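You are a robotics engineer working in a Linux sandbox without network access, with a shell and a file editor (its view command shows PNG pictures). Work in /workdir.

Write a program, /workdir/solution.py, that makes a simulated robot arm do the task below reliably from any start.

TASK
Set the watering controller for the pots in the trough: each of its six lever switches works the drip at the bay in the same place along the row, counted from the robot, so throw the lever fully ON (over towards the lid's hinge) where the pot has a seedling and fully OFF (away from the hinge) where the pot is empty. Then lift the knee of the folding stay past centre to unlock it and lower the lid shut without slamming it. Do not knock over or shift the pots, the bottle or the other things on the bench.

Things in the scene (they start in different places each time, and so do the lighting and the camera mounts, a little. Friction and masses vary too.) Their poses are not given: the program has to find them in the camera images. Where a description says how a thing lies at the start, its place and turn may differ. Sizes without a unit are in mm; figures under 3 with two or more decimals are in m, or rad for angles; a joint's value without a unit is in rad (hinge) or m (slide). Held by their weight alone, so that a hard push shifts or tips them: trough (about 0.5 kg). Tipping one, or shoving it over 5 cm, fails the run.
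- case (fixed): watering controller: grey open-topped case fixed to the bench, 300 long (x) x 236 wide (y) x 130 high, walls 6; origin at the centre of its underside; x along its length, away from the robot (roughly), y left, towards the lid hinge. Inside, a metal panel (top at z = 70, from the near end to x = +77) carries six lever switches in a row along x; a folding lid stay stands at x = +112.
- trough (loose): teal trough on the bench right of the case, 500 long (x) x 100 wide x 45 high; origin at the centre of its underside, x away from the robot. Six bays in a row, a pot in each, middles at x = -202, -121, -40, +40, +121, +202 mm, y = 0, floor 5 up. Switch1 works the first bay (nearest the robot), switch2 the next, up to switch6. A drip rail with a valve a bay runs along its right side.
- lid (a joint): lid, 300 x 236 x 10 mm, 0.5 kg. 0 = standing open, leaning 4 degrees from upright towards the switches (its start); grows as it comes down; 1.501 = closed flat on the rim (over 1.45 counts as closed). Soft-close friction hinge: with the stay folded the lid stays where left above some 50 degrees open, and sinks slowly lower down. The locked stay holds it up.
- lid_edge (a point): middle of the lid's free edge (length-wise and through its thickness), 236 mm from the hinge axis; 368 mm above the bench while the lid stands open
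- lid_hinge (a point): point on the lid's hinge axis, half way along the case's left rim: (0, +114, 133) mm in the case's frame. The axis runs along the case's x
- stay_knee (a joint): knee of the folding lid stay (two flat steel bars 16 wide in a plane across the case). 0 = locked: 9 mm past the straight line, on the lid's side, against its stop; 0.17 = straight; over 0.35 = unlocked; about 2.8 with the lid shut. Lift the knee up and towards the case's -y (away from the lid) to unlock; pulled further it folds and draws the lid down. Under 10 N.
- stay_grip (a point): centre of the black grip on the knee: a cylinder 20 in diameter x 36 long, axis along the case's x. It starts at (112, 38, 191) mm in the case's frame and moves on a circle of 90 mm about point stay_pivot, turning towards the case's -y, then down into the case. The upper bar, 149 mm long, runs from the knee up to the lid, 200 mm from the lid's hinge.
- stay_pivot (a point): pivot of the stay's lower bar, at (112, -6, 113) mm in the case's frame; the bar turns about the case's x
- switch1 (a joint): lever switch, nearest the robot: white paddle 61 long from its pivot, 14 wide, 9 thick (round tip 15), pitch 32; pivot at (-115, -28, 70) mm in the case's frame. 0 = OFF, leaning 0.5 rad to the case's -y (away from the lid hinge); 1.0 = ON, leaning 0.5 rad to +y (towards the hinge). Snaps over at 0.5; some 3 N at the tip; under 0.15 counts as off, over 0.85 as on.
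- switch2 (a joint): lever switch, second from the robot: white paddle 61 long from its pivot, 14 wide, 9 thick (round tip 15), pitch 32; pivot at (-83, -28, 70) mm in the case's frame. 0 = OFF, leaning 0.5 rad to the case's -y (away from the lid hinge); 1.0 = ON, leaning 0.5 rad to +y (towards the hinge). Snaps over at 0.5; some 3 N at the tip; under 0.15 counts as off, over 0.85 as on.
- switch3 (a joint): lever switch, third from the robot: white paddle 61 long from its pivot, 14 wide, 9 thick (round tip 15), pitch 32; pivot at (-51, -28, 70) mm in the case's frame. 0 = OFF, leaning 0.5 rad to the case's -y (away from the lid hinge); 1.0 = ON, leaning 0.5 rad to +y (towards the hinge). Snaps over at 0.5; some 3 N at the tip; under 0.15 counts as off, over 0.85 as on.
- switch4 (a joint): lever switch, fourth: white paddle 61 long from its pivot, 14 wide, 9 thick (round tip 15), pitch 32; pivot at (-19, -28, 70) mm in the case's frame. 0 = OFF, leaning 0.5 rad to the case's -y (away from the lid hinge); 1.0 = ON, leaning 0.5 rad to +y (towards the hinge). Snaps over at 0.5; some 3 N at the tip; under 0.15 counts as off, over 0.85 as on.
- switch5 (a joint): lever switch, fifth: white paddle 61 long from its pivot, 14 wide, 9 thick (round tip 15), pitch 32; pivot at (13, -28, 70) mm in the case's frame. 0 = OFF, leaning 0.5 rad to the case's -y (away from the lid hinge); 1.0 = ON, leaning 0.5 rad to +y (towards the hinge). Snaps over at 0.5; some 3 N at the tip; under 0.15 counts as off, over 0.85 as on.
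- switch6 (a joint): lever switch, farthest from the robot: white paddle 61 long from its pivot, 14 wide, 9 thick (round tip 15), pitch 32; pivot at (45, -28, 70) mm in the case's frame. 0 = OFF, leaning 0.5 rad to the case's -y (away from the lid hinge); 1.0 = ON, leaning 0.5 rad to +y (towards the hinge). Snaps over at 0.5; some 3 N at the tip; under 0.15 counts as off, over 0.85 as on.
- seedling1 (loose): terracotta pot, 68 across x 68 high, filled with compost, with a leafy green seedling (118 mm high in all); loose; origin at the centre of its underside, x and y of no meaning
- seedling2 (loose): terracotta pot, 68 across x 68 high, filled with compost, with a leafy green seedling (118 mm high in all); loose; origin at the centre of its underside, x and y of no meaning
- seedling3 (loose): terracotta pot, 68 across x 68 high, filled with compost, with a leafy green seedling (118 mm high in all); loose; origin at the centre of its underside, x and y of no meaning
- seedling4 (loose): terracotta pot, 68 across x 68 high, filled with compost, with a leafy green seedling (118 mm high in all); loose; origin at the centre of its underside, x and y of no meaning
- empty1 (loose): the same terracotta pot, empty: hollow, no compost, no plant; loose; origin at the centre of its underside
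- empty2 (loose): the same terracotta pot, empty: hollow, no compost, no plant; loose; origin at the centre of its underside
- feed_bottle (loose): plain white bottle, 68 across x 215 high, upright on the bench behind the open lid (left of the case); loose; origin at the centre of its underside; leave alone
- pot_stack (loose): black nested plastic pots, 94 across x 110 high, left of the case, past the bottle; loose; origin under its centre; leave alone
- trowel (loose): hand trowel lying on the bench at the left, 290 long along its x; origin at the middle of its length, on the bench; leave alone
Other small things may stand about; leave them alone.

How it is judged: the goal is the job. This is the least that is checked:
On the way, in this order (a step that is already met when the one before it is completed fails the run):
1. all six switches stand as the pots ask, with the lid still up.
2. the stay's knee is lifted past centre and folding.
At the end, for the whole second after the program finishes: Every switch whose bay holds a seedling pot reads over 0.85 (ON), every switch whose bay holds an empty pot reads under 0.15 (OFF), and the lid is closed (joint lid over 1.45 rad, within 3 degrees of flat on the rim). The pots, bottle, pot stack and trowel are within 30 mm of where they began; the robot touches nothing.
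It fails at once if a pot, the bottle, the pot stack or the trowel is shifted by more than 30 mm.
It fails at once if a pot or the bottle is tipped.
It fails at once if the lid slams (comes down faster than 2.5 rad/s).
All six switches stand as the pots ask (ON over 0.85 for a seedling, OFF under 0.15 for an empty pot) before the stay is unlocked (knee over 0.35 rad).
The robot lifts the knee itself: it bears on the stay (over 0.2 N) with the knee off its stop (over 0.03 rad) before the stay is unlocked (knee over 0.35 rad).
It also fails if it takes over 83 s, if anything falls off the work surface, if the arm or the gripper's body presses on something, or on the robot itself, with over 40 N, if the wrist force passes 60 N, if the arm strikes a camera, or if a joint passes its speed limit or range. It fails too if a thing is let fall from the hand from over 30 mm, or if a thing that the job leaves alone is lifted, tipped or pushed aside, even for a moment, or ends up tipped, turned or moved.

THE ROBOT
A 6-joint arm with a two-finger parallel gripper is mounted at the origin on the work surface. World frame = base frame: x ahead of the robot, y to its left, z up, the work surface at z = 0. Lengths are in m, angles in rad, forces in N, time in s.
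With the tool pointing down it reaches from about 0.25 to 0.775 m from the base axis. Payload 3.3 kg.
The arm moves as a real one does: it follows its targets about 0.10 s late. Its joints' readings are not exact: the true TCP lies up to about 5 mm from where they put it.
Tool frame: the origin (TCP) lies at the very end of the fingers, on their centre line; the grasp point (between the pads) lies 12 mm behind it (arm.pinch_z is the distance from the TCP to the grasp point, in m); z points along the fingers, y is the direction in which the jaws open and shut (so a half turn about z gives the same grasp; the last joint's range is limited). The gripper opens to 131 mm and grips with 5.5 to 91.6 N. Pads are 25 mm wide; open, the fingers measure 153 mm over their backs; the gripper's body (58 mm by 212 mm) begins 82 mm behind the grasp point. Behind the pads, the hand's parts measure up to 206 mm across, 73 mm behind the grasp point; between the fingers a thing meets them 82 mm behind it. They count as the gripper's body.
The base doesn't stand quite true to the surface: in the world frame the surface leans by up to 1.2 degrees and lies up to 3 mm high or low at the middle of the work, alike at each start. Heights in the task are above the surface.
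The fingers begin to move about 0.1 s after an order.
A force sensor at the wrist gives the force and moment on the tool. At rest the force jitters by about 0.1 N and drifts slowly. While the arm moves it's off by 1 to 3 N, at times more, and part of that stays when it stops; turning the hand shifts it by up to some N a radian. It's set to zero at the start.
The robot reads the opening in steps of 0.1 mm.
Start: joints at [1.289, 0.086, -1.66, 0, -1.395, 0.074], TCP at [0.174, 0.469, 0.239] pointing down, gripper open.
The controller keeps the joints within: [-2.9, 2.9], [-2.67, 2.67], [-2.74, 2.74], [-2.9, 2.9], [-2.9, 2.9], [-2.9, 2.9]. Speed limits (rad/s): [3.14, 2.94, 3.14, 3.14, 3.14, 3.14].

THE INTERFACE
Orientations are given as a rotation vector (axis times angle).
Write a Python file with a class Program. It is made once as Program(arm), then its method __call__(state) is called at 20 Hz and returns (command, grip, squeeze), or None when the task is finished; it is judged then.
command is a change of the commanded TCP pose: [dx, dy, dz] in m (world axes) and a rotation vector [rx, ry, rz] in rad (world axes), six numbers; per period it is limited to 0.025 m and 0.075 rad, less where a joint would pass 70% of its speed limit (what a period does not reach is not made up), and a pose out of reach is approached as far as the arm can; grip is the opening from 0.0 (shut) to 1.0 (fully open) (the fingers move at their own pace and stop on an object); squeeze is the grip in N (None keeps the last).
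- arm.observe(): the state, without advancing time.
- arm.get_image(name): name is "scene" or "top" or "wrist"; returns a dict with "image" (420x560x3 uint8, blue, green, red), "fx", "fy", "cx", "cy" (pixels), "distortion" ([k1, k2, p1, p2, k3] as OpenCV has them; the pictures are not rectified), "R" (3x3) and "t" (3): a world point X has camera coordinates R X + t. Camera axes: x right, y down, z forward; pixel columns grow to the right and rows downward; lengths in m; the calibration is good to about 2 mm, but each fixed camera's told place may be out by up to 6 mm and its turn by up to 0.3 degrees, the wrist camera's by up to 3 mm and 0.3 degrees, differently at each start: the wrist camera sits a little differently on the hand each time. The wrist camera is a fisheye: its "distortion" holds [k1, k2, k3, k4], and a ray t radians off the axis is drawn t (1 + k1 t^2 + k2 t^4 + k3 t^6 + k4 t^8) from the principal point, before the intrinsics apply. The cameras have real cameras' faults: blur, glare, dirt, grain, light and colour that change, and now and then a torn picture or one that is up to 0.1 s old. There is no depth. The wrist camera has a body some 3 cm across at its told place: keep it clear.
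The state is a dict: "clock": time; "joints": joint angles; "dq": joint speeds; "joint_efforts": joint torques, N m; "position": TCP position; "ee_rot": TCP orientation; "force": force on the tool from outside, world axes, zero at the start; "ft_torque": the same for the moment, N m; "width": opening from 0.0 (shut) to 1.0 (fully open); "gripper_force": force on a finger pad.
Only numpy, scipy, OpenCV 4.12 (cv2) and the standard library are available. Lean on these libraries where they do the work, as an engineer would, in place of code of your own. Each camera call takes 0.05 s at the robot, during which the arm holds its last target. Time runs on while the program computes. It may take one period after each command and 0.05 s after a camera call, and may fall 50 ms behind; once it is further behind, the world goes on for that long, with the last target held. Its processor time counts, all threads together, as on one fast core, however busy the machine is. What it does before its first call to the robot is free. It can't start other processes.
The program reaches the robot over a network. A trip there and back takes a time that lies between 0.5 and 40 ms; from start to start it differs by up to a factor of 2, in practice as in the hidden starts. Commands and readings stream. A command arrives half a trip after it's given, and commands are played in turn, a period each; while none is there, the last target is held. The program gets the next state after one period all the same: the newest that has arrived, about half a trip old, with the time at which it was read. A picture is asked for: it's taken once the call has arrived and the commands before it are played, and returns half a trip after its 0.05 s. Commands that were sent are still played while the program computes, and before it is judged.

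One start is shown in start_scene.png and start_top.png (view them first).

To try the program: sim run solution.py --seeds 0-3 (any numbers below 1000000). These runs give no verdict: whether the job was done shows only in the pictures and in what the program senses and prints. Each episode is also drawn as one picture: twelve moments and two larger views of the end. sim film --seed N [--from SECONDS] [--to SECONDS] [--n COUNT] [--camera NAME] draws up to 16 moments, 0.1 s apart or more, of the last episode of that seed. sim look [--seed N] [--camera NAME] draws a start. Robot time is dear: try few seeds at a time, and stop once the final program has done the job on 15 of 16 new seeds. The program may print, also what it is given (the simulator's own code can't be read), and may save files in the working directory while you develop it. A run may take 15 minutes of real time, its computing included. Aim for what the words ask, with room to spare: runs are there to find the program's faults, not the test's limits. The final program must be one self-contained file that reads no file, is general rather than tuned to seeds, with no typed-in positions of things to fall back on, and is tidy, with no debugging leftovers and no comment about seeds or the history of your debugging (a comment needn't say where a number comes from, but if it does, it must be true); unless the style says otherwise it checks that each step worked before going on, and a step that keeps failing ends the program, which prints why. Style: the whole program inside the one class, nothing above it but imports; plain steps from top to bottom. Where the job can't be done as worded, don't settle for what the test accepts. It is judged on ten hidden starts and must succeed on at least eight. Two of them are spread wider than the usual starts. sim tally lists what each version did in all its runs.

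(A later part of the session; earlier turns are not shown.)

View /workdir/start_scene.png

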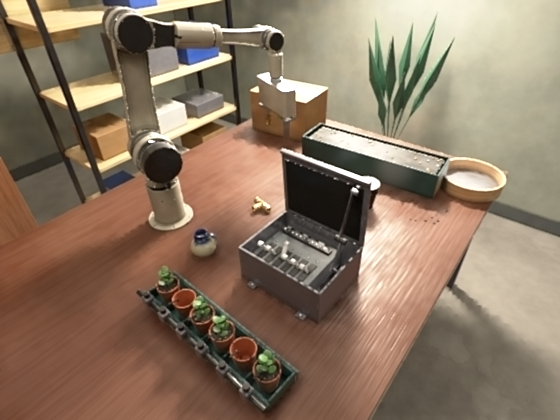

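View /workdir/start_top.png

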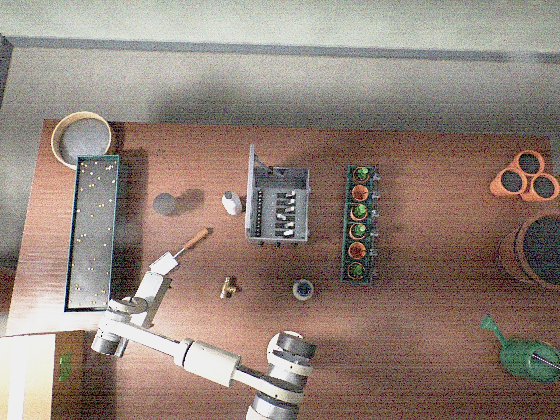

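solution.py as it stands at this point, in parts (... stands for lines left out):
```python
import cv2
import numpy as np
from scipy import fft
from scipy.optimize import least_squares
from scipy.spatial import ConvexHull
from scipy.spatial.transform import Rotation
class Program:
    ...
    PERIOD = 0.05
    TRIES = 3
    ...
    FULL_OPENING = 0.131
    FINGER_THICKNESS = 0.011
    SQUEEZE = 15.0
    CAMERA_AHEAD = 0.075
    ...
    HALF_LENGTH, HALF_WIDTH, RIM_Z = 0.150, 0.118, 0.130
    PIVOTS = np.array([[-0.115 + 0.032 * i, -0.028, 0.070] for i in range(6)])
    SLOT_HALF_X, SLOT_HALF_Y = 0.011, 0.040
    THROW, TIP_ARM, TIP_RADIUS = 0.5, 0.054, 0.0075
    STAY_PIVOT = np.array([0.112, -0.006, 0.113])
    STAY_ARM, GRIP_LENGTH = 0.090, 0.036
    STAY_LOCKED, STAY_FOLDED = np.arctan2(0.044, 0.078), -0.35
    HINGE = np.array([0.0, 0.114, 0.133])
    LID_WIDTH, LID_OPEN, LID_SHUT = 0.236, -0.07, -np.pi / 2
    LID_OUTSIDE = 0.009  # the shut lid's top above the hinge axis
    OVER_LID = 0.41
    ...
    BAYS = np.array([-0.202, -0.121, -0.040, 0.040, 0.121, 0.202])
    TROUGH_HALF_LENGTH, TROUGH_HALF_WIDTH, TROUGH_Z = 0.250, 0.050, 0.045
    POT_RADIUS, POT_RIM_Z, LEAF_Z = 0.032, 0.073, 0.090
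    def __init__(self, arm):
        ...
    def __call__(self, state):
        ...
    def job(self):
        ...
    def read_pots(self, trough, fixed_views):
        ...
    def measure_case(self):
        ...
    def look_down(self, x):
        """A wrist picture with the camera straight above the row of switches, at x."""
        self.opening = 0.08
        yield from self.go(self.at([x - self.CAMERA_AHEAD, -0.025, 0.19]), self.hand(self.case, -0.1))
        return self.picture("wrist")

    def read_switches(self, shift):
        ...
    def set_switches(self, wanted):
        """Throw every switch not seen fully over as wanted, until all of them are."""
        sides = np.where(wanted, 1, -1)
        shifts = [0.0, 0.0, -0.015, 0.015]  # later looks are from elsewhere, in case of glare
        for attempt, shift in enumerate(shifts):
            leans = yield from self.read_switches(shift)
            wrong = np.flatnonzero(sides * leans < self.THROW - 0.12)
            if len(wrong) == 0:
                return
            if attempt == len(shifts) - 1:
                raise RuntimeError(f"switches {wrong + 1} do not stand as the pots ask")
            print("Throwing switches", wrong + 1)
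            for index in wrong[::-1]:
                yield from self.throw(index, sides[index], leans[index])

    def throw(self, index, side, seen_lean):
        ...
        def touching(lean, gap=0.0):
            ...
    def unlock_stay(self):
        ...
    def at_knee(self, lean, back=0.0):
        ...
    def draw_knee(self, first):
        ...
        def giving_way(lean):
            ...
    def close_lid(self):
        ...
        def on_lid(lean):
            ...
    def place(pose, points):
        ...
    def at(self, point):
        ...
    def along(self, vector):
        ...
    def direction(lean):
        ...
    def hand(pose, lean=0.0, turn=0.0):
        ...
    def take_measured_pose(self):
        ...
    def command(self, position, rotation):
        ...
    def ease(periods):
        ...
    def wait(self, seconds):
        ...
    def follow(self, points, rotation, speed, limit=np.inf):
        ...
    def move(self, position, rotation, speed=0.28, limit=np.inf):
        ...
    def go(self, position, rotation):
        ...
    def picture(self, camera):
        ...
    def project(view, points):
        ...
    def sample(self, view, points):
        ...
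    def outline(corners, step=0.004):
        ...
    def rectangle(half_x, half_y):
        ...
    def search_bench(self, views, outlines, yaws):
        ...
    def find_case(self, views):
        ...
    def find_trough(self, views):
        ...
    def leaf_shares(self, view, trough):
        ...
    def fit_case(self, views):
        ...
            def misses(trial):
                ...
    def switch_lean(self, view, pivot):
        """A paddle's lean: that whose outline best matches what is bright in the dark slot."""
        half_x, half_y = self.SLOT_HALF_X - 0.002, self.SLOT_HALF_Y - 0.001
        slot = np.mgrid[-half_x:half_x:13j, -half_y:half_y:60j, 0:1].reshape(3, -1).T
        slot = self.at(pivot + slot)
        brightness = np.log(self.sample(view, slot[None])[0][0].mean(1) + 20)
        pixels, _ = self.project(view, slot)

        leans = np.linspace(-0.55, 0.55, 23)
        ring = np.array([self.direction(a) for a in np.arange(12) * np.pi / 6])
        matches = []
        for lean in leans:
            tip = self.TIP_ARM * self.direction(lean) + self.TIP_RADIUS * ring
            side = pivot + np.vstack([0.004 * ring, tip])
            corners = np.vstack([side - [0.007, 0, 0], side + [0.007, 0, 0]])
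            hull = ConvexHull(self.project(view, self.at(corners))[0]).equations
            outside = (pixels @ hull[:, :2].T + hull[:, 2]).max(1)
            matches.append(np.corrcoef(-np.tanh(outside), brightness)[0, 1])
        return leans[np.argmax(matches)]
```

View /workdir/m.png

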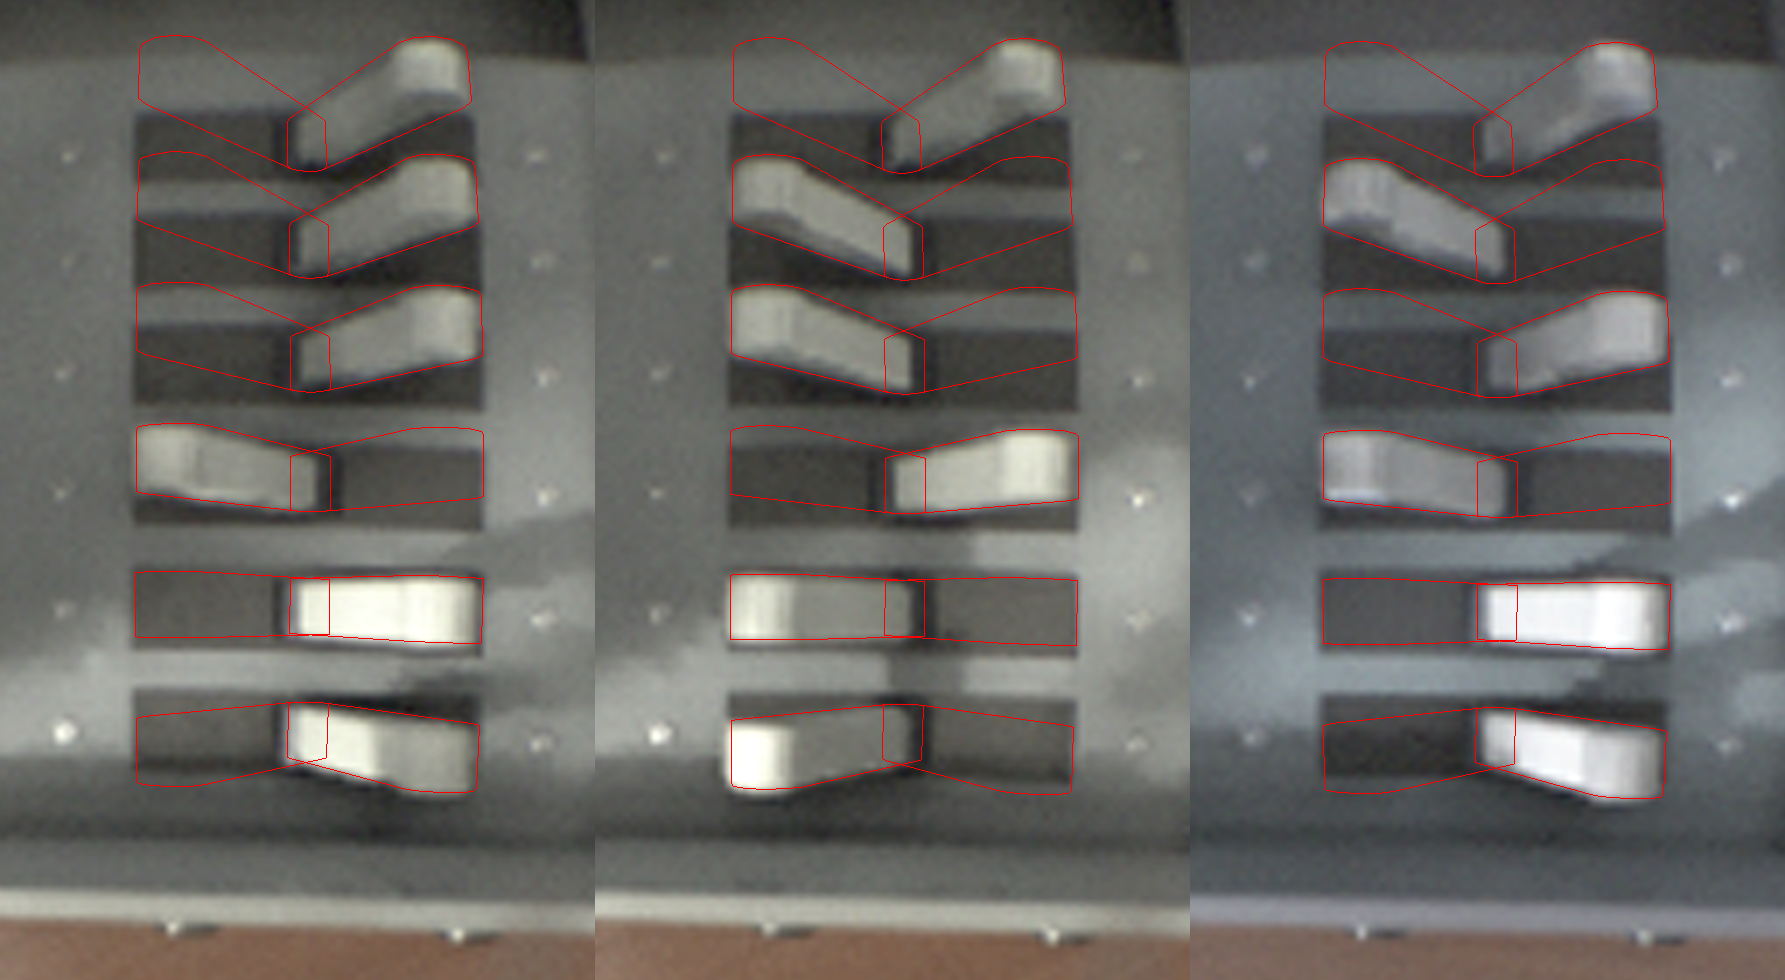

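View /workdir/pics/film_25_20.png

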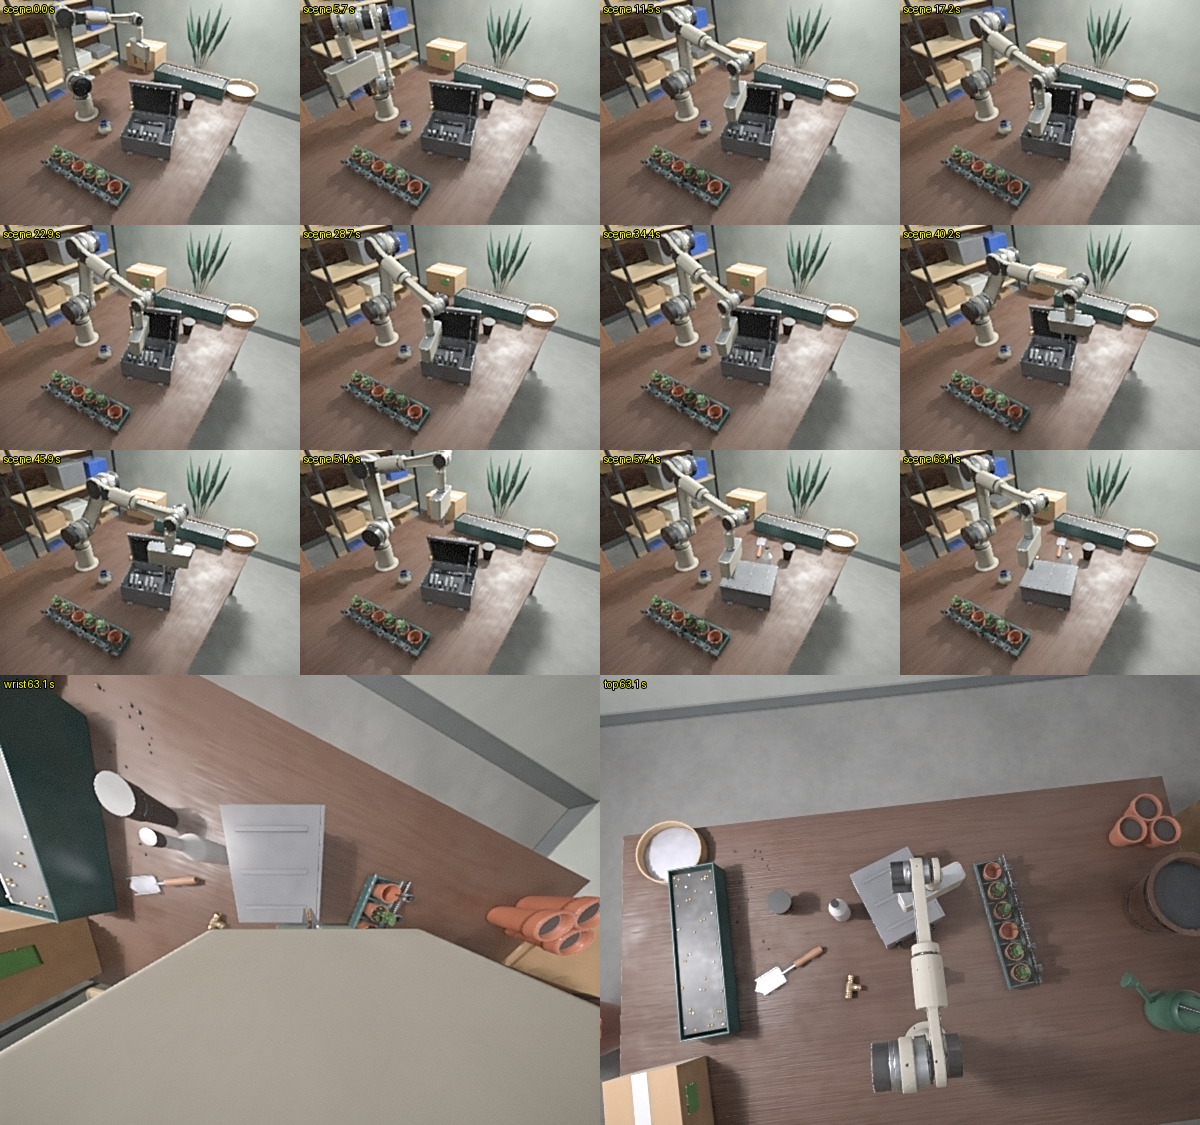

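```bash
cd /workdir; cat > t3.py <<'E'
import pickle,glob,numpy as np,collections
src=open('solution.py').read()
line='        pixels, _ = self.project(view, slot)\n'
O=[pickle.load(open(f,'rb')) for f in glob.glob('d/r_*')+glob.glob('old/r_*')]
for name,ins in (('none','pass'),('.5','brightness=np.minimum(brightness,np.percentile(brightness,[40,90]).mean())'),('.7','brightness=np.minimum(brightness,np.percentile(brightness,[40,90])@[.3,.7])'),('p80','brightness=np.minimum(brightness,np.percentile(brightness,80))')):
    ns={}; exec(src.replace(line,'        '+ins+'\n'+line),ns); P=ns['Program'](None); C=collections.Counter()
    for o in O:
        P.case=o['case']
        for t,c,v in o['pics']:
            eye=-v['R'].T@v['t']
            if c!='wrist' or eye[2]>.39: continue
            v['image']=v['image'].astype(np.float32)
            for p in P.PIVOTS:
                if np.linalg.norm((P.at(p)-eye)[:2])<.055: C[round(float(abs(P.switch_lean(v,p))),2)]+=1
    print(name,sorted(C.items()))
E
python3 t3.py
```

```text
none [(0.0, 2), (0.4, 1), (0.45, 5), (0.5, 97), (0.55, 66)]
.5 [(0.0, 2), (0.45, 4), (0.5, 65), (0.55, 100)]
.7 [(0.0, 2), (0.45, 6), (0.5, 68), (0.55, 95)]
p80 [(0.0, 2), (0.45, 6), (0.5, 83), (0.55, 80)]
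```

```bash
cd /workdir; python3 - <<'E'
s=open('solution.py').read()
s=s.replace('''        pixels, _ = self.project(view, slot)
''','''        # Capped, so that lit and shaded parts of the paddle count alike.
        brightness = np.minimum(brightness, np.percentile(brightness, [40, 90]).mean())
        pixels, _ = self.project(view, slot)
''')
s=s.replace('''            if len(wrong) == 0:
                return
''','''            if len(wrong) == 0:
                print("All switches stand as asked; leans", leans.round(2))
                return
''')
s=s.replace('''        yield from self.go(self.at([x - self.CAMERA_AHEAD, -0.025, 0.19]), self.hand(self.case, -0.1))
''','''        tcp = self.at([x - self.CAMERA_AHEAD, -0.025, 0.19])
        yield from self.go(tcp, self.hand(self.case, -0.1))
''')
open('solution.py','w').write(s)
E
sed -n 1,320p solution.py; awk 'length>102' solution.py
```

```text
import cv2
import numpy as np
from scipy import fft
from scipy.optimize import least_squares
from scipy.spatial import ConvexHull
from scipy.spatial.transform import Rotation


class Program:
    """Sets the watering controller's switches, unlocks the stay and shuts the lid.

    The job is a generator that yields one command a period. Lengths are in m,
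    angles in rad; places are in the case's frame unless said otherwise.
    """

    PERIOD = 0.05
    TRIES = 3

    # The gripper.
    FULL_OPENING = 0.131
    FINGER_THICKNESS = 0.011
    SQUEEZE = 15.0
    CAMERA_AHEAD = 0.075

    # The case. A "lean" is an angle from upright, positive towards the hinge.
    HALF_LENGTH, HALF_WIDTH, RIM_Z = 0.150, 0.118, 0.130
    PIVOTS = np.array([[-0.115 + 0.032 * i, -0.028, 0.070] for i in range(6)])
    SLOT_HALF_X, SLOT_HALF_Y = 0.011, 0.040
    THROW, TIP_ARM, TIP_RADIUS = 0.5, 0.054, 0.0075
    STAY_PIVOT = np.array([0.112, -0.006, 0.113])
    STAY_ARM, GRIP_LENGTH = 0.090, 0.036
    STAY_LOCKED, STAY_FOLDED = np.arctan2(0.044, 0.078), -0.35
    HINGE = np.array([0.0, 0.114, 0.133])
    LID_WIDTH, LID_OPEN, LID_SHUT = 0.236, -0.07, -np.pi / 2
    LID_OUTSIDE = 0.009  # the shut lid's top above the hinge axis
    OVER_LID = 0.41

    # The trough, in its own frame.
    BAYS = np.array([-0.202, -0.121, -0.040, 0.040, 0.121, 0.202])
    TROUGH_HALF_LENGTH, TROUGH_HALF_WIDTH, TROUGH_Z = 0.250, 0.050, 0.045
    POT_RADIUS, POT_RIM_Z, LEAF_Z = 0.032, 0.073, 0.090

    def __init__(self, arm):
        cv2.setNumThreads(1)
        self.arm = arm
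        self.state = None
        self.position = self.rotation = None  # the commanded TCP pose, world frame
        self.opening = self.FULL_OPENING
        self.case = None                      # x, y, z, yaw, pitch, roll
        self.steps = self.job()

    def __call__(self, state):
        self.state = state
        try:
            command = next(self.steps)
        except StopIteration:
            return None
        except RuntimeError as reason:
            print(f"Stopped at {state['clock']:.1f} s: {reason}")
            return None
        return command, self.opening / self.FULL_OPENING, self.SQUEEZE

    # ------------------------------------------------------------------ the job

    def job(self):
        self.take_measured_pose()
        fixed_views = [self.picture("top"), self.picture("scene")]
        self.case = self.find_case(fixed_views)
        trough = self.find_trough(fixed_views)
        wanted = yield from self.read_pots(trough, fixed_views)
        yield from self.measure_case()
        yield from self.set_switches(wanted)
        yield from self.unlock_stay()
        yield from self.close_lid()
        print("Done: switches set, stay folded, lid shut.")

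    def read_pots(self, trough, fixed_views):
        """Look at the trough from above; True for each bay that holds a seedling."""
        yield from self.move([*self.position[:2], self.OVER_LID], self.rotation)
        yield from self.move(self.at([-0.1, 0, self.OVER_LID]), self.hand(trough))
        for attempt in range(self.TRIES):
            lookout = self.place(trough, [-0.10, 0.10 - 0.05 * attempt, self.OVER_LID])
            lookout[0] = max(lookout[0], 0.30)  # well clear of the robot's own base
            yield from self.go(lookout, self.hand(trough))
            views = fixed_views + [self.picture("wrist")]
            green = np.nanmedian([self.leaf_shares(v, trough) for v in views], axis=0)
            if np.all((green > 0.3) | (green < 0.15)):
                print("Seedlings in bays", np.flatnonzero(green > 0.3) + 1)
                return green > 0.3
            fixed_views = [self.picture("top"), self.picture("scene")]
        raise RuntimeError(f"cannot tell seedlings from empty pots (green: {green.round(2)})")

    def measure_case(self):
        """Refine the case's pose with the wrist camera: from above, then from close by."""
        self.opening = 0.08
        for _ in range(self.TRIES):
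            yield from self.go(self.at([-0.08, -0.08, self.OVER_LID]), self.hand(self.case))
            self.case = self.find_case([self.picture("wrist")])
            yield from self.go(self.at([-0.05, -0.09, 0.23]), self.hand(self.case, -0.25))
            views = [self.picture("wrist")]
            views.append((yield from self.look_down(-0.05)))
            pose, matched = self.fit_case(views)
            if matched > 0.45 and np.linalg.norm(pose[:3] - self.case[:3]) < 0.016:
                self.case = pose
                return
        raise RuntimeError("the case's edges do not match the close views")

    def look_down(self, x):
        """A wrist picture with the camera straight above the row of switches, at x."""
        self.opening = 0.08
        tcp = self.at([x - self.CAMERA_AHEAD, -0.025, 0.19])
        yield from self.go(tcp, self.hand(self.case, -0.1))
        return self.picture("wrist")

    def read_switches(self, shift):
        """The six leans, three at a time so that each paddle is seen against its slot."""
        leans = []
        for pivots in np.split(self.PIVOTS, 2):
            view = yield from self.look_down(pivots[1, 0] + shift)
            leans += [self.switch_lean(view, pivot) for pivot in pivots]
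        return np.array(leans)

    def set_switches(self, wanted):
        """Throw every switch not seen fully over as wanted, until all of them are."""
        sides = np.where(wanted, 1, -1)
        shifts = [0.0, 0.0, -0.015, 0.015]  # later looks are from elsewhere, in case of glare
        for attempt, shift in enumerate(shifts):
            leans = yield from self.read_switches(shift)
            wrong = np.flatnonzero(sides * leans < self.THROW - 0.12)
            if len(wrong) == 0:
                print("All switches stand as asked; leans", leans.round(2))
                return
            if attempt == len(shifts) - 1:
                raise RuntimeError(f"switches {wrong + 1} do not stand as the pots ask")
            print("Throwing switches", wrong + 1)
            for index in wrong[::-1]:
                yield from self.throw(index, sides[index], leans[index])

    def throw(self, index, side, seen_lean):
        """Push one paddle over from where it was seen: side +1 for ON, -1 for OFF.

        ON is pushed with the back of the shut fingers and OFF with the pad of the
        finger nearer the hinge, jaws part open, which keeps the wide hand off the lid.
        The finger rises faster than the paddle's tip, so that friction cannot jam it.
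        """
        hand = self.hand(self.case, -0.1)
        self.opening = 0.0 if side > 0 else 0.05
        face = self.FINGER_THICKNESS if side > 0 else self.opening / 2

        def touching(lean, gap=0.0):
            tip = self.PIVOTS[index] + self.TIP_ARM * self.direction(lean)
            depth = np.interp(side * lean, [-self.THROW, 0.0], [0.017, 0.010]) + 0.6 * gap
            tcp = self.at(tip + [0, -side * (self.TIP_RADIUS + gap), -depth])
            return tcp + hand.apply([0, face, 0])

        first = np.clip(side * seen_lean, -self.THROW, 0.1)
        leans = side * np.linspace(first, 0.33, 9)
        start = touching(leans[0], gap=0.010)
        clear_z = self.at(self.PIVOTS[index])[2] + 0.083
        yield from self.go([*start[:2], clear_z], hand)
        if (yield from self.move(start, hand, speed=0.045, limit=8.0)):
            yield from self.follow([touching(lean) for lean in leans], hand, 0.035, limit=25.0)
            yield from self.wait(0.15)
            yield from self.move(self.position - side * self.along([0, 0.005, 0]), hand)
        yield from self.move([*self.position[:2], clear_z], hand)

    def unlock_stay(self):
        """Pinch the knee's grip by its ends and draw it along its circle, past centre."""
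        lean = self.STAY_LOCKED
        self.opening = 0.075
        yield from self.move(self.at([0.0, -0.10, 0.25]), self.at_knee(lean)[1])
        for _ in range(self.TRIES):
            yield from self.go(*self.at_knee(lean, back=0.05))
            if (yield from self.move(*self.at_knee(lean), speed=0.045, limit=8.0)):
                lean = yield from self.draw_knee(lean)
            self.opening = 0.075
            yield from self.wait(0.4)
            yield from self.move(*self.at_knee(lean, back=0.05))
            if lean < 0.0:
                return
        raise RuntimeError("could not draw the stay's knee past centre")

    def at_knee(self, lean, back=0.0):
        """The TCP pose that holds the grip with the lower bar at this lean.

        The hand leans clear of the upper bar, and straightens as that bar folds away.
        """
        tilt = np.interp(lean, [self.STAY_FOLDED, self.STAY_LOCKED], [-0.12, -0.35])
        hand = self.hand(self.case, tilt, turn=-np.pi / 2)
        grip = self.at(self.STAY_PIVOT + self.STAY_ARM * self.direction(lean))
        return grip + hand.apply([0, 0, self.arm.pinch_z - back]), hand

    def draw_knee(self, first):
        """Grip gently and pull, giving way to force across the circle; the last lean reached."""
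        self.opening = self.GRIP_LENGTH + 0.016
        yield from self.wait(0.4)
        free_force, give = self.state["force"], np.zeros(3)

        def giving_way(lean):
            force = self.state["force"] - free_force
            tangent = self.along(self.direction(lean - np.pi / 2))
            across = force - (force @ tangent) * tangent
            give[:] += 4e-5 * (across - np.clip(across, -3.0, 3.0))
            position, hand = self.at_knee(lean)
            return self.command(position + give, hand)

        for opening in np.linspace(self.opening, self.GRIP_LENGTH - 0.008, 28):
            self.opening = opening
            yield giving_way(first)
        self.opening = 0.0

        reached = first
        for lean in first + (self.STAY_FOLDED - first) * self.ease(80):
            held = abs(self.state["width"] * self.FULL_OPENING - self.GRIP_LENGTH) < 0.005
            if not held or np.linalg.norm(self.state["force"] - free_force) > 35.0:
                break
            yield giving_way(lean)
            reached = lean
        yield from self.wait(0.2)
        return reached

    def close_lid(self):
        """Walk the lid down with the fingertips on its outside, and feel that it is shut."""
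        hand = self.hand(self.case)
        reach = self.LID_WIDTH - 0.03

        def on_lid(lean):
            outward = self.LID_OUTSIDE * self.direction(lean + np.pi / 2)
            contact = self.HINGE + reach * self.direction(lean) + outward
            return self.at(contact + [-0.08, self.FINGER_THICKNESS, 0])

        self.opening = 0.0
        behind = on_lid(self.LID_OPEN + 0.05)
        yield from self.move(self.at([-0.08, -0.06, self.OVER_LID]), self.rotation)
        yield from self.go([*behind[:2], self.OVER_LID], hand)
        if not (yield from self.move(behind, hand, speed=0.1, limit=8.0)):
            raise RuntimeError("something is in the way behind the lid")

        arc = [on_lid(lean) for lean in np.linspace(self.LID_OPEN, self.LID_SHUT + 0.07, 40)]
        lowered = yield from self.follow(arc, hand, 0.05, limit=25.0)
        shut = False
        for _ in range(self.TRIES if lowered else 0):
            yield from self.move(arc[-1], hand)
            yield from self.wait(0.5)
            pressed = on_lid(self.LID_SHUT - 0.06)
            touched = not (yield from self.move(pressed, hand, speed=0.007, limit=6.0))
            gap = self.state["position"][2] - on_lid(self.LID_SHUT)[2]
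            shut = touched and gap < 0.007
            if shut:
                break
        yield from self.go(self.position + [0, 0, 0.10], hand)
        if not shut:
            raise RuntimeError("the lid did not come down flat on the rim")

    # ------------------------------------------------------------------ frames

    @staticmethod
    def place(pose, points):
        """Points of a thing's own frame in the world."""
        return Rotation.from_euler("ZYX", pose[3:]).apply(points) + pose[:3]

    def at(self, point):
        return self.place(self.case, point)

    def along(self, vector):
        return self.at(vector) - self.case[:3]

    @staticmethod
    def direction(lean):
        return np.array([0.0, np.sin(lean), np.cos(lean)])

    @staticmethod
    def hand(pose, lean=0.0, turn=0.0):
        """The tool pointing down, square to a thing; then turned about itself and leant."""
        return Rotation.from_euler("ZYX", pose[3:]) * Rotation.from_euler("XZX", [-lean, turn, np.pi])

    # ------------------------------------------------------------------ motion

    def take_measured_pose(self):
        self.position = np.array(self.state["position"])
        self.rotation = Rotation.from_rotvec(self.state["ee_rot"])

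    def command(self, position, rotation):
        """The change that takes the commanded pose to this one."""
        change = np.r_[position - self.position, (rotation * self.rotation.inv()).as_rotvec()]
        self.position, self.rotation = position, rotation
        return change

    @staticmethod
    def ease(periods):
        """Shares of a path, one a period, that start and stop gently."""
        return (1 - np.cos(np.linspace(0, np.pi, periods + 1)[1:])) / 2

    def wait(self, seconds):
        for _ in range(round(seconds / self.PERIOD)):
            yield np.zeros(6)

    def follow(self, points, rotation, speed, limit=np.inf):
        """Pass through world points; False if stopped by a force that grew by over limit."""
        path = np.vstack([self.position, points])
        lengths = np.r_[0, np.cumsum(np.linalg.norm(np.diff(path, axis=0), axis=1))]
        first, turn = self.rotation, (rotation * self.rotation.inv()).as_rotvec()
        base_swing = np.ptp(np.arctan2(path[:, 1], path[:, 0]))
        seconds = max(lengths[-1] / speed, np.sqrt(lengths[-1] / 0.25),
                      (np.linalg.norm(turn) + base_swing / 2) / 0.9)
        free_force = self.state["force"]
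        for share in self.ease(int(seconds / self.PERIOD) + 1):
            if np.linalg.norm(self.state["force"] - free_force) > limit:
                return False
            point = np.array([np.interp(share * lengths[-1], lengths, axis) for axis in path.T])
            yield self.command(point, Rotation.from_rotvec(share * turn) * first)
        return True

    def move(self, position, rotation, speed=0.28, limit=np.inf):
        return (yield from self.follow([position], rotation, speed, limit))

    def go(self, position, rotation):
        """Move through free space and check that the arm and the jaws have arrived."""
        for _ in range(self.TRIES):
            yield from self.move(position, rotation)
        points = np.vstack([np.c_[p.real, p.imag, 0 * p.real] + origin for (p, _), origin, _ in parts])
```

```bash
cd /workdir; python3 - <<'E'
s=open('solution.py').read()
s=s.replace('''        points = np.vstack([np.c_[p.real, p.imag, 0 * p.real] + origin for (p, _), origin, _ in parts])
''','''        points = np.vstack([np.c_[p.real, p.imag, 0 * p.real] + at for (p, _), at, _ in parts])
''')
s=s.replace('''        return Rotation.from_euler("ZYX", pose[3:]) * Rotation.from_euler("XZX", [-lean, turn, np.pi])
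''','''        on_thing = Rotation.from_euler("XZX", [-lean, turn, np.pi])
        return Rotation.from_euler("ZYX", pose[3:]) * on_thing
''')
open('solution.py','w').write(s)
E
sim run solution.py --seeds 100-103; sim run solution.py --seeds 104-107
```

```text
seed 100: ran (53.63 s, 0.72 s of it while the program computed)
  peaks (forces smoothed over 0.04 s; joint_speed as a share of its limit): {'wrist_N': 15.69, 'joint_speed': 0.47}
  printed:
    Seedlings in bays [3 4 5 6]
    Throwing switches [2 4 6]
    All switches stand as asked; leans [-0.55 -0.5   0.55  0.5   0.5   0.5 ]
    Done: switches set, stay folded, lid shut.
seed 101: ran (49.51 s, 0.78 s of it while the program computed)
  peaks (forces smoothed over 0.04 s; joint_speed as a share of its limit): {'wrist_N': 12.05, 'joint_speed': 0.38}
  printed:
    Seedlings in bays [2 3 5 6]
    Throwing switches [2 6]
    All switches stand as asked; leans [-0.55  0.5   0.5  -0.55  0.5   0.5 ]
    Done: switches set, stay folded, lid shut.
seed 102: ran (57.05 s, 0.86 s of it while the program computed)
  peaks (forces smoothed over 0.04 s; joint_speed as a share of its limit): {'wrist_N': 22.9, 'joint_speed': 0.33}
  printed:
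    Seedlings in bays [2 3 4 6]
    Throwing switches [3 4 5 6]
    All switches stand as asked; leans [-0.5   0.55  0.55  0.55 -0.55  0.5 ]
    Done: switches set, stay folded, lid shut.
seed 103: ran (53.29 s, 0.74 s of it while the program computed)
  peaks (forces smoothed over 0.04 s; joint_speed as a share of its limit): {'wrist_N': 14.64, 'joint_speed': 0.39}
  printed:
    Seedlings in bays [1 2 3 5]
    Throwing switches [1 3 5]
    All switches stand as asked; leans [ 0.55  0.5   0.55 -0.55  0.5  -0.5 ]
    Done: switches set, stay folded, lid shut.
seed 100 drawn, picture: /workdir/pics/film_29_100.png
seed 101 drawn, picture: /workdir/pics/film_29_101.png
seed 102 drawn, picture: /workdir/pics/film_29_102.png
seed 103 drawn, picture: /workdir/pics/film_29_103.png
4 run
seed 104: ran (54.19 s, 0.78 s of it while the program computed)
  peaks (forces smoothed over 0.04 s; joint_speed as a share of its limit): {'wrist_N': 15.21, 'joint_speed': 0.34}
  printed:
    Seedlings in bays [2 3 5 6]
    Throwing switches [3 5 6]
    All switches stand as asked; leans [-0.55  0.55  0.55 -0.55  0.55  0.5 ]
    Done: switches set, stay folded, lid shut.
seed 105: ran (59.82 s, 0.63 s of it while the program computed)
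  peaks (forces smoothed over 0.04 s; joint_speed as a share of its limit): {'wrist_N': 14.5, 'joint_speed': 0.37}
  printed:
    Seedlings in bays [1 4 5 6]
    Throwing switches [1 3 4 6]
    All switches stand as asked; leans [ 0.55 -0.5  -0.5   0.55  0.5   0.5 ]
    Done: switches set, stay folded, lid shut.
seed 106: ran (52.98 s, 0.7 s of it while the program computed)
  peaks (forces smoothed over 0.04 s; joint_speed as a share of its limit): {'wrist_N': 13.77, 'joint_speed': 0.38}
  printed:
    Seedlings in bays [1 2 4 6]
    Throwing switches [1 4 6]
    All switches stand as asked; leans [ 0.5   0.5  -0.55  0.55 -0.5   0.5 ]
    Done: switches set, stay folded, lid shut.
seed 107: ran (57.4 s, 0.72 s of it while the program computed)
  peaks (forces smoothed over 0.04 s; joint_speed as a share of its limit): {'wrist_N': 15.77, 'joint_speed': 0.37}
  printed:
    Seedlings in bays [1 2 4 5]
    Throwing switches [1 2 4 5]
    All switches stand as asked; leans [ 0.55  0.5  -0.55  0.55  0.5  -0.55]
    Done: switches set, stay folded, lid shut.
seed 104 drawn, picture: /workdir/pics/film_33_104.png
seed 105 drawn, picture: /workdir/pics/film_33_105.png
seed 106 drawn, picture: /workdir/pics/film_33_106.png
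seed 107 drawn, picture: /workdir/pics/film_33_107.png
4 run
```

```bash
cd /workdir; sim run solution.py --seeds 108-111; sim run solution.py --seeds 112-115; python3 - <<'E'
import cv2,glob,numpy as np
I=[]
for s in range(100,116):
    im=cv2.imread(glob.glob(f'pics/film_*_{s}.png')[0]); c=im[675+130:675+350,600+130:600+470].copy()
    c=cv2.resize(c,None,fx=1.4,fy=1.4); cv2.putText(c,str(s),(5,22),0,.8,(0,255,255),2); I.append(c)
cv2.imwrite('m.png',np.vstack([np.hstack(I[i:i+4]) for i in range(0,16,4)]))
E
```

View /workdir/m.png

```text
seed 108: ran (58.19 s, 0.72 s of it while the program computed)
  peaks (forces smoothed over 0.04 s; joint_speed as a share of its limit): {'wrist_N': 16.8, 'joint_speed': 0.35}
  printed:
    Seedlings in bays [1 4 5 6]
    Throwing switches [1 2 4 6]
    All switches stand as asked; leans [ 0.55 -0.55 -0.55  0.55  0.5   0.5 ]
    Done: switches set, stay folded, lid shut.
seed 109: ran (53.47 s, 0.76 s of it while the program computed)
  peaks (forces smoothed over 0.04 s; joint_speed as a share of its limit): {'wrist_N': 19.71, 'joint_speed': 0.48}
  printed:
    Seedlings in bays [2 4 5 6]
    Throwing switches [4 5 6]
    All switches stand as asked; leans [-0.55  0.5  -0.5   0.55  0.5   0.5 ]
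    Done: switches set, stay folded, lid shut.
seed 110: ran (52.49 s, 0.78 s of it while the program computed)
  peaks (forces smoothed over 0.04 s; joint_speed as a share of its limit): {'wrist_N': 15.52, 'joint_speed': 0.37}
  printed:
    Seedlings in bays [2 3 5 6]
    Throwing switches [2 3 6]
    All switches stand as asked; leans [-0.5   0.5   0.55 -0.55  0.5   0.5 ]
    Done: switches set, stay folded, lid shut.
seed 111: ran (62.03 s, 0.83 s of it while the program computed)
  peaks (forces smoothed over 0.04 s; joint_speed as a share of its limit): {'wrist_N': 17.86, 'joint_speed': 0.36}
  printed:
    Seedlings in bays [2 3 4 6]
    Throwing switches [2 3 4 5 6]
    All switches stand as asked; leans [-0.5   0.5   0.55  0.55 -0.5   0.5 ]
    Done: switches set, stay folded, lid shut.
seed 108 drawn, picture: /workdir/pics/film_37_108.png
seed 109 drawn, picture: /workdir/pics/film_37_109.png
seed 110 drawn, picture: /workdir/pics/film_37_110.png
seed 111 drawn, picture: /workdir/pics/film_37_111.png
4 run
seed 112: ran (49.77 s, 0.72 s of it while the program computed)
  peaks (forces smoothed over 0.04 s; joint_speed as a share of its limit): {'wrist_N': 13.81, 'joint_speed': 0.35}
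  printed:
    Seedlings in bays [2 3 4 6]
    Throwing switches [4 6]
    All switches stand as asked; leans [-0.5   0.5   0.55  0.55 -0.55  0.5 ]
    Done: switches set, stay folded, lid shut.
seed 113: ran (63.08 s, 0.73 s of it while the program computed)
  peaks (forces smoothed over 0.04 s; joint_speed as a share of its limit): {'wrist_N': 23.31, 'joint_speed': 0.32}
  printed:
    Seedlings in bays [1 3 4 6]
    Throwing switches [1 3 4 5 6]
    All switches stand as asked; leans [ 0.55 -0.5   0.55  0.55 -0.5   0.5 ]
    Done: switches set, stay folded, lid shut.
seed 114: ran (63.07 s, 0.68 s of it while the program computed)
  peaks (forces smoothed over 0.04 s; joint_speed as a share of its limit): {'wrist_N': 13.51, 'joint_speed': 0.38}
  printed:
    Seedlings in bays [2 4 5 6]
    Throwing switches [2 3 4 5 6]
    All switches stand as asked; leans [-0.55  0.5  -0.5   0.55  0.5   0.5 ]
    Done: switches set, stay folded, lid shut.
seed 115: ran (44.04 s, 0.81 s of it while the program computed)
  peaks (forces smoothed over 0.04 s; joint_speed as a share of its limit): {'wrist_N': 25.45, 'joint_speed': 0.36}
  printed:
    Seedlings in bays [1 2 3 5]
    Throwing switches [1]
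    All switches stand as asked; leans [ 0.5   0.5   0.55 -0.55  0.5  -0.5 ]
    Done: switches set, stay folded, lid shut.
seed 112 drawn, picture: /workdir/pics/film_41_112.png
seed 113 drawn, picture: /workdir/pics/film_41_113.png
seed 114 drawn, picture: /workdir/pics/film_41_114.png
seed 115 drawn, picture: /workdir/pics/film_41_115.png
4 run
```

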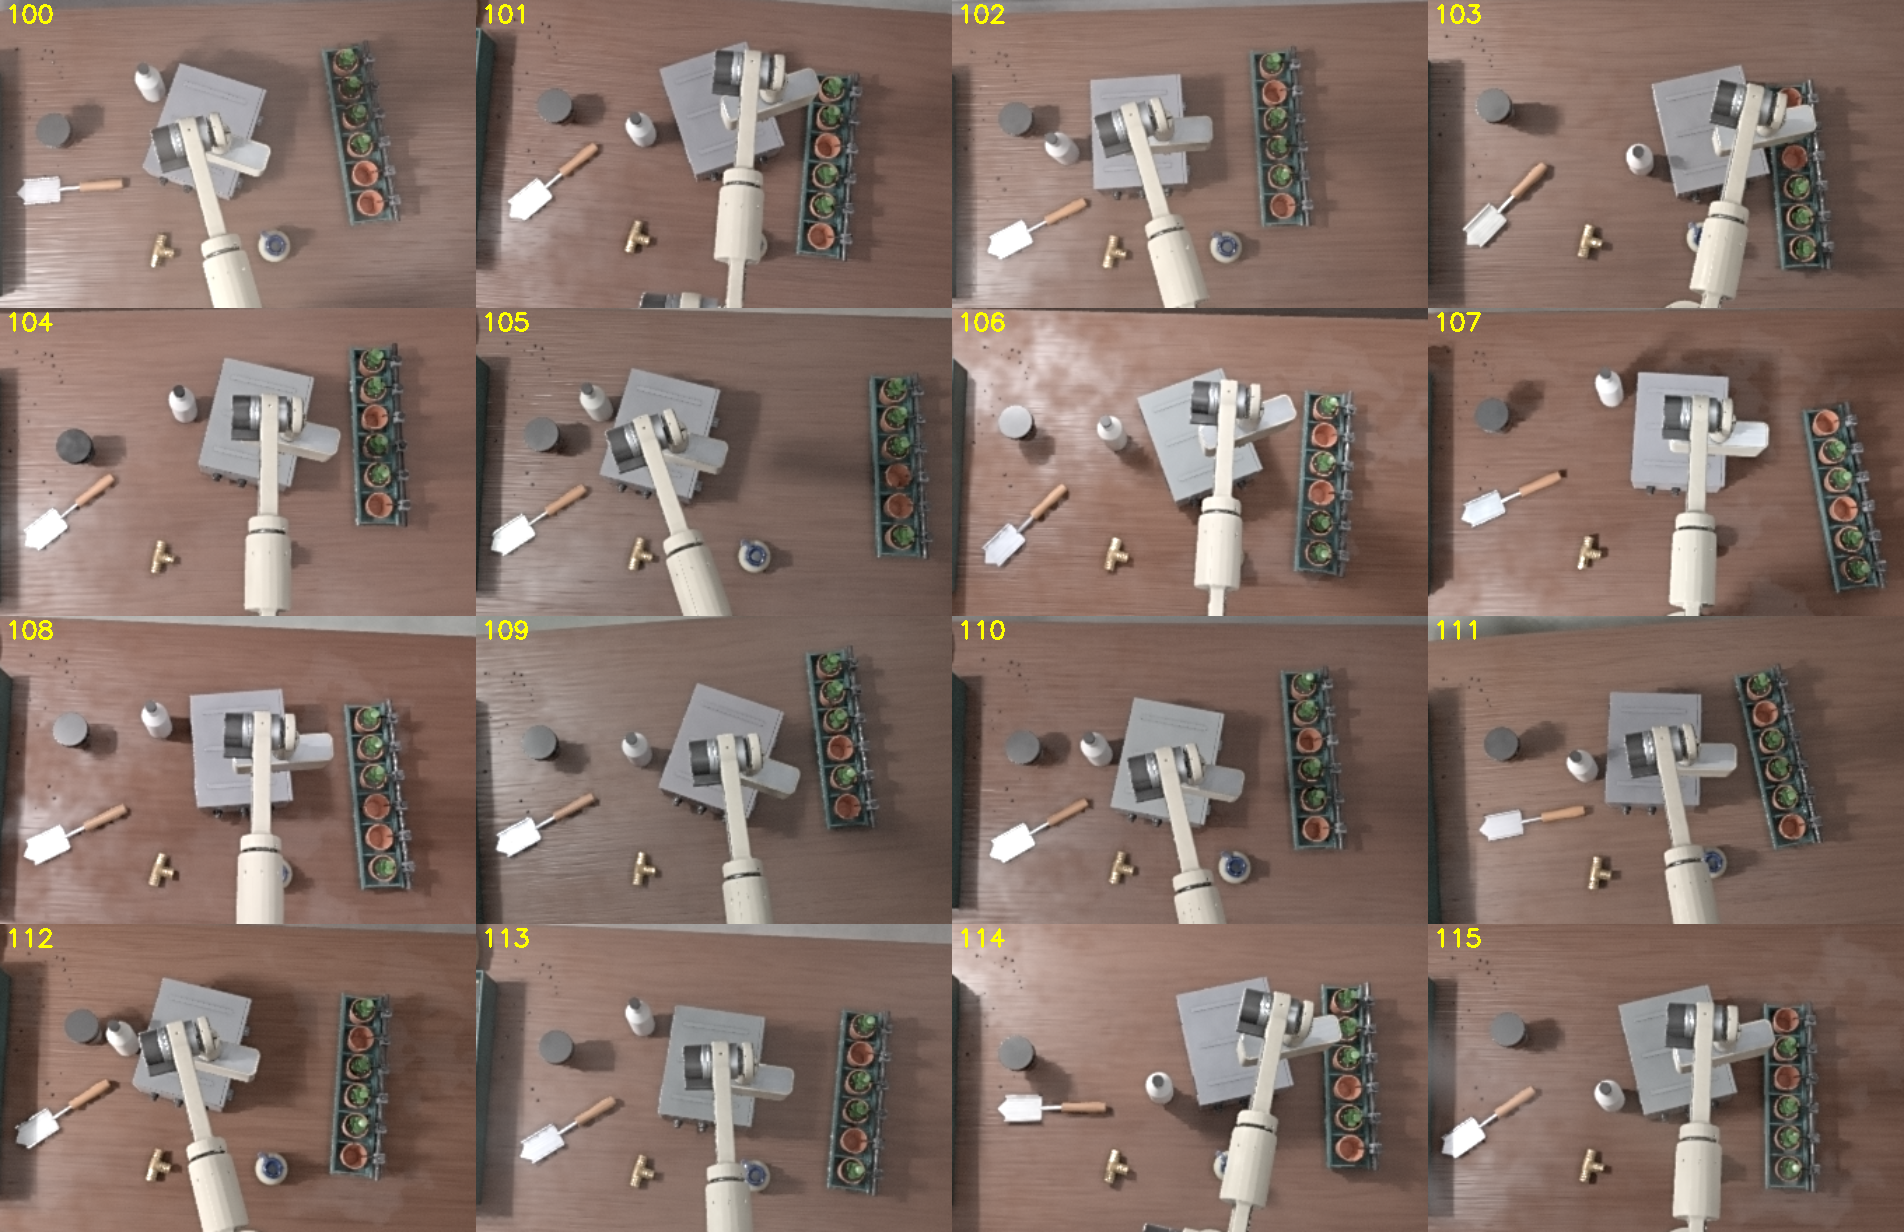

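```bash
cd /workdir; sim film --seed 115 --from 36.2 --to 37.7 --n 16 --camera scene; sim film --seed 101 --from 41.6 --to 43.1 --n 16 --camera scene; sim tally; python3 -c "
import cv2,glob,numpy as np
cv2.imwrite('m.png',np.hstack([cv2.imread(glob.glob(f'pics/part_*_{s}.png')[0]) for s in (115,101)]))"
```

View /workdir/m.png

```text
picture: /workdir/pics/part_2_115.png
picture: /workdir/pics/part_3_101.png
version 1, p0.py: 1 runs, on seeds 0; peak wrist force 0 N, highest fall 0 mm, largest shift of a thing to be left alone 0 mm
version 2, p1.py: 6 runs, on seeds 0-5; peak wrist force 2 N, highest fall 0 mm, largest shift of a thing to be left alone 0 mm
version 3, p2.py: 4 runs, on seeds 6-9; peak wrist force 2 N, highest fall 0 mm, largest shift of a thing to be left alone 0 mm
version 4, dev.py: 1 runs, on seeds 7; peak wrist force 16 N, highest fall 0 mm, largest shift of a thing to be left alone 0 mm
version 5, dev.py: 4 runs, on seeds 0-3; peak wrist force 21 N, highest fall 0 mm, largest shift of a thing to be left alone 0 mm
version 6, dev2.py: 1 runs, on seeds 1; peak wrist force 19 N, highest fall 0 mm, largest shift of a thing to be left alone 0 mm
version 7, dev.py: 4 runs, on seeds 10-13; peak wrist force 20 N, highest fall 0 mm, largest shift of a thing to be left alone 0 mm
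version 8, dev.py: 4 runs, on seeds 20-23; peak wrist force 19 N, highest fall 0 mm, largest shift of a thing to be left alone 0 mm
version 9, solution.py as it stands: 16 runs, on seeds 100-115; peak wrist force 25 N, highest fall 0 mm, largest shift of a thing to be left alone 0 mm
```

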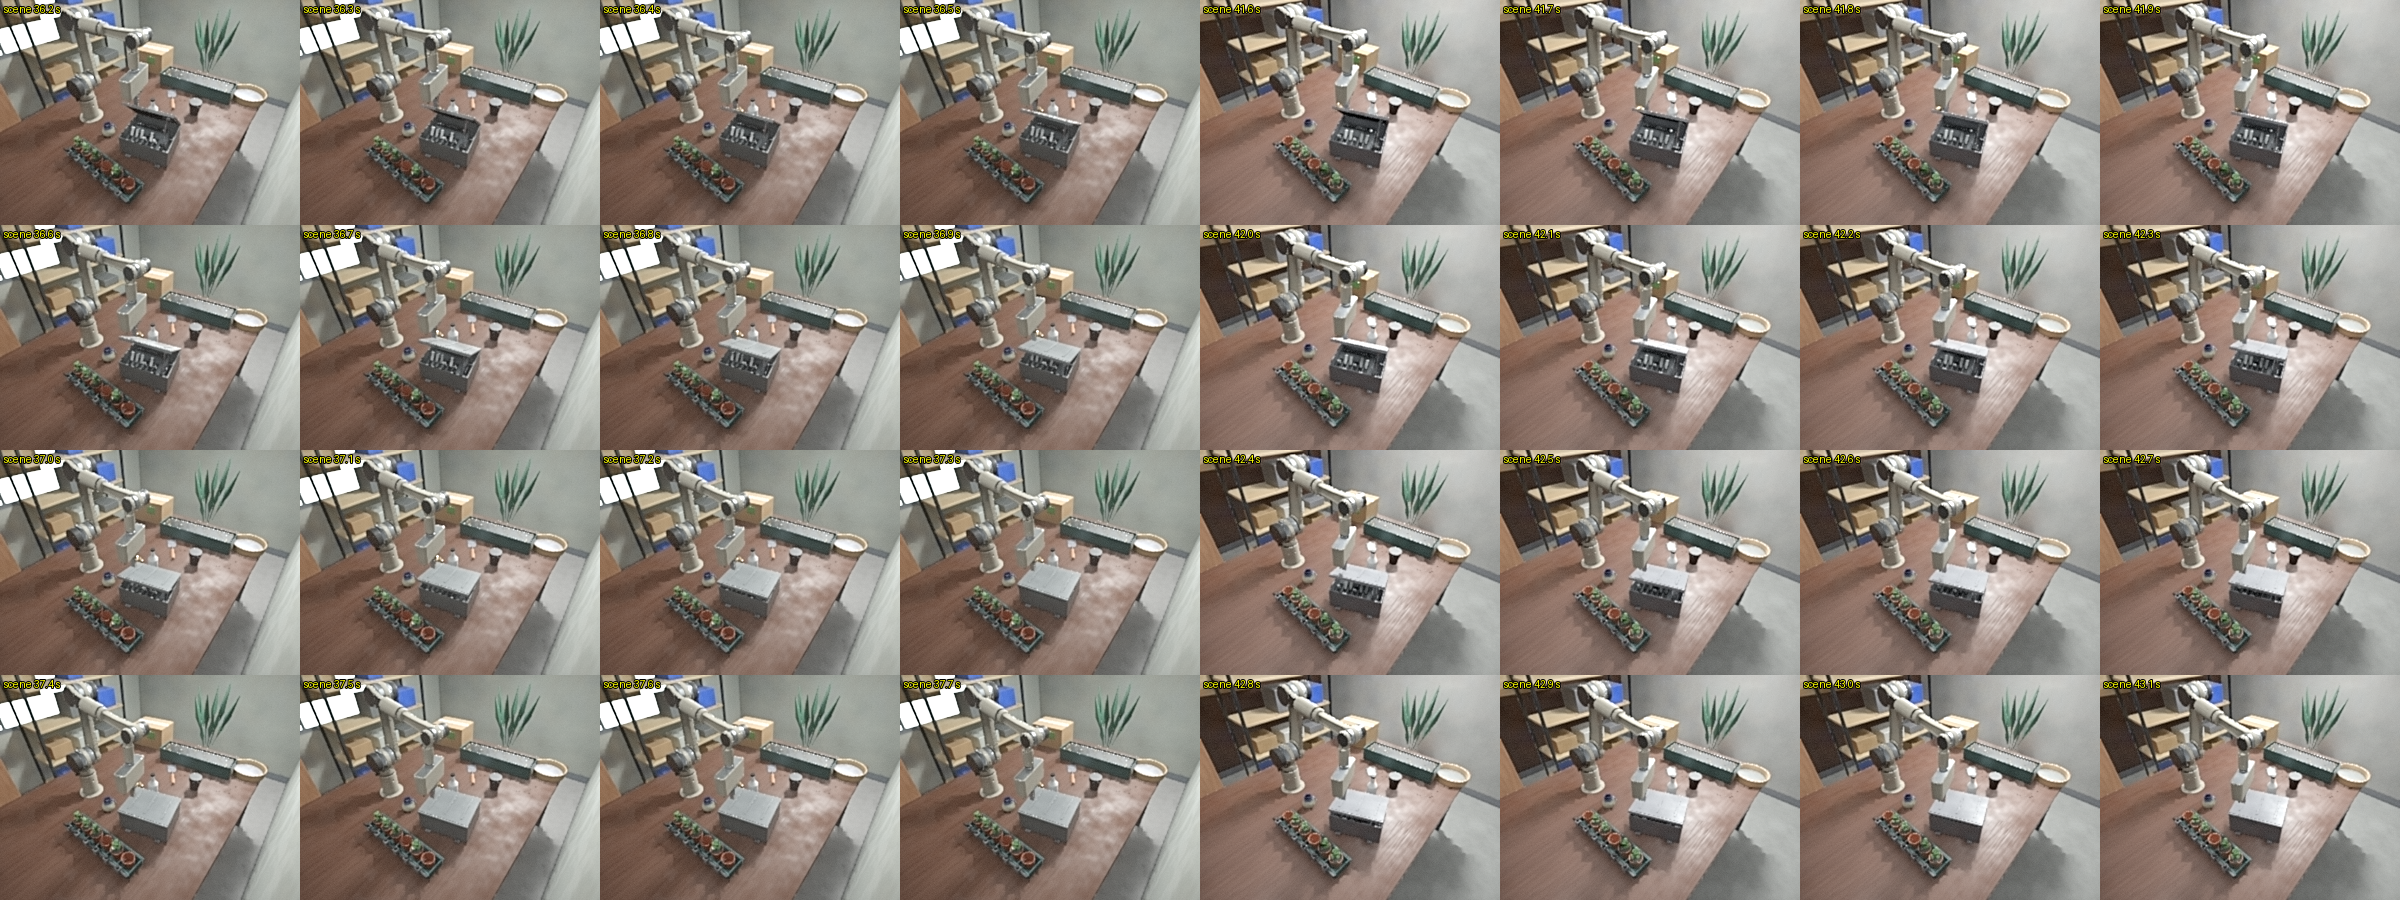

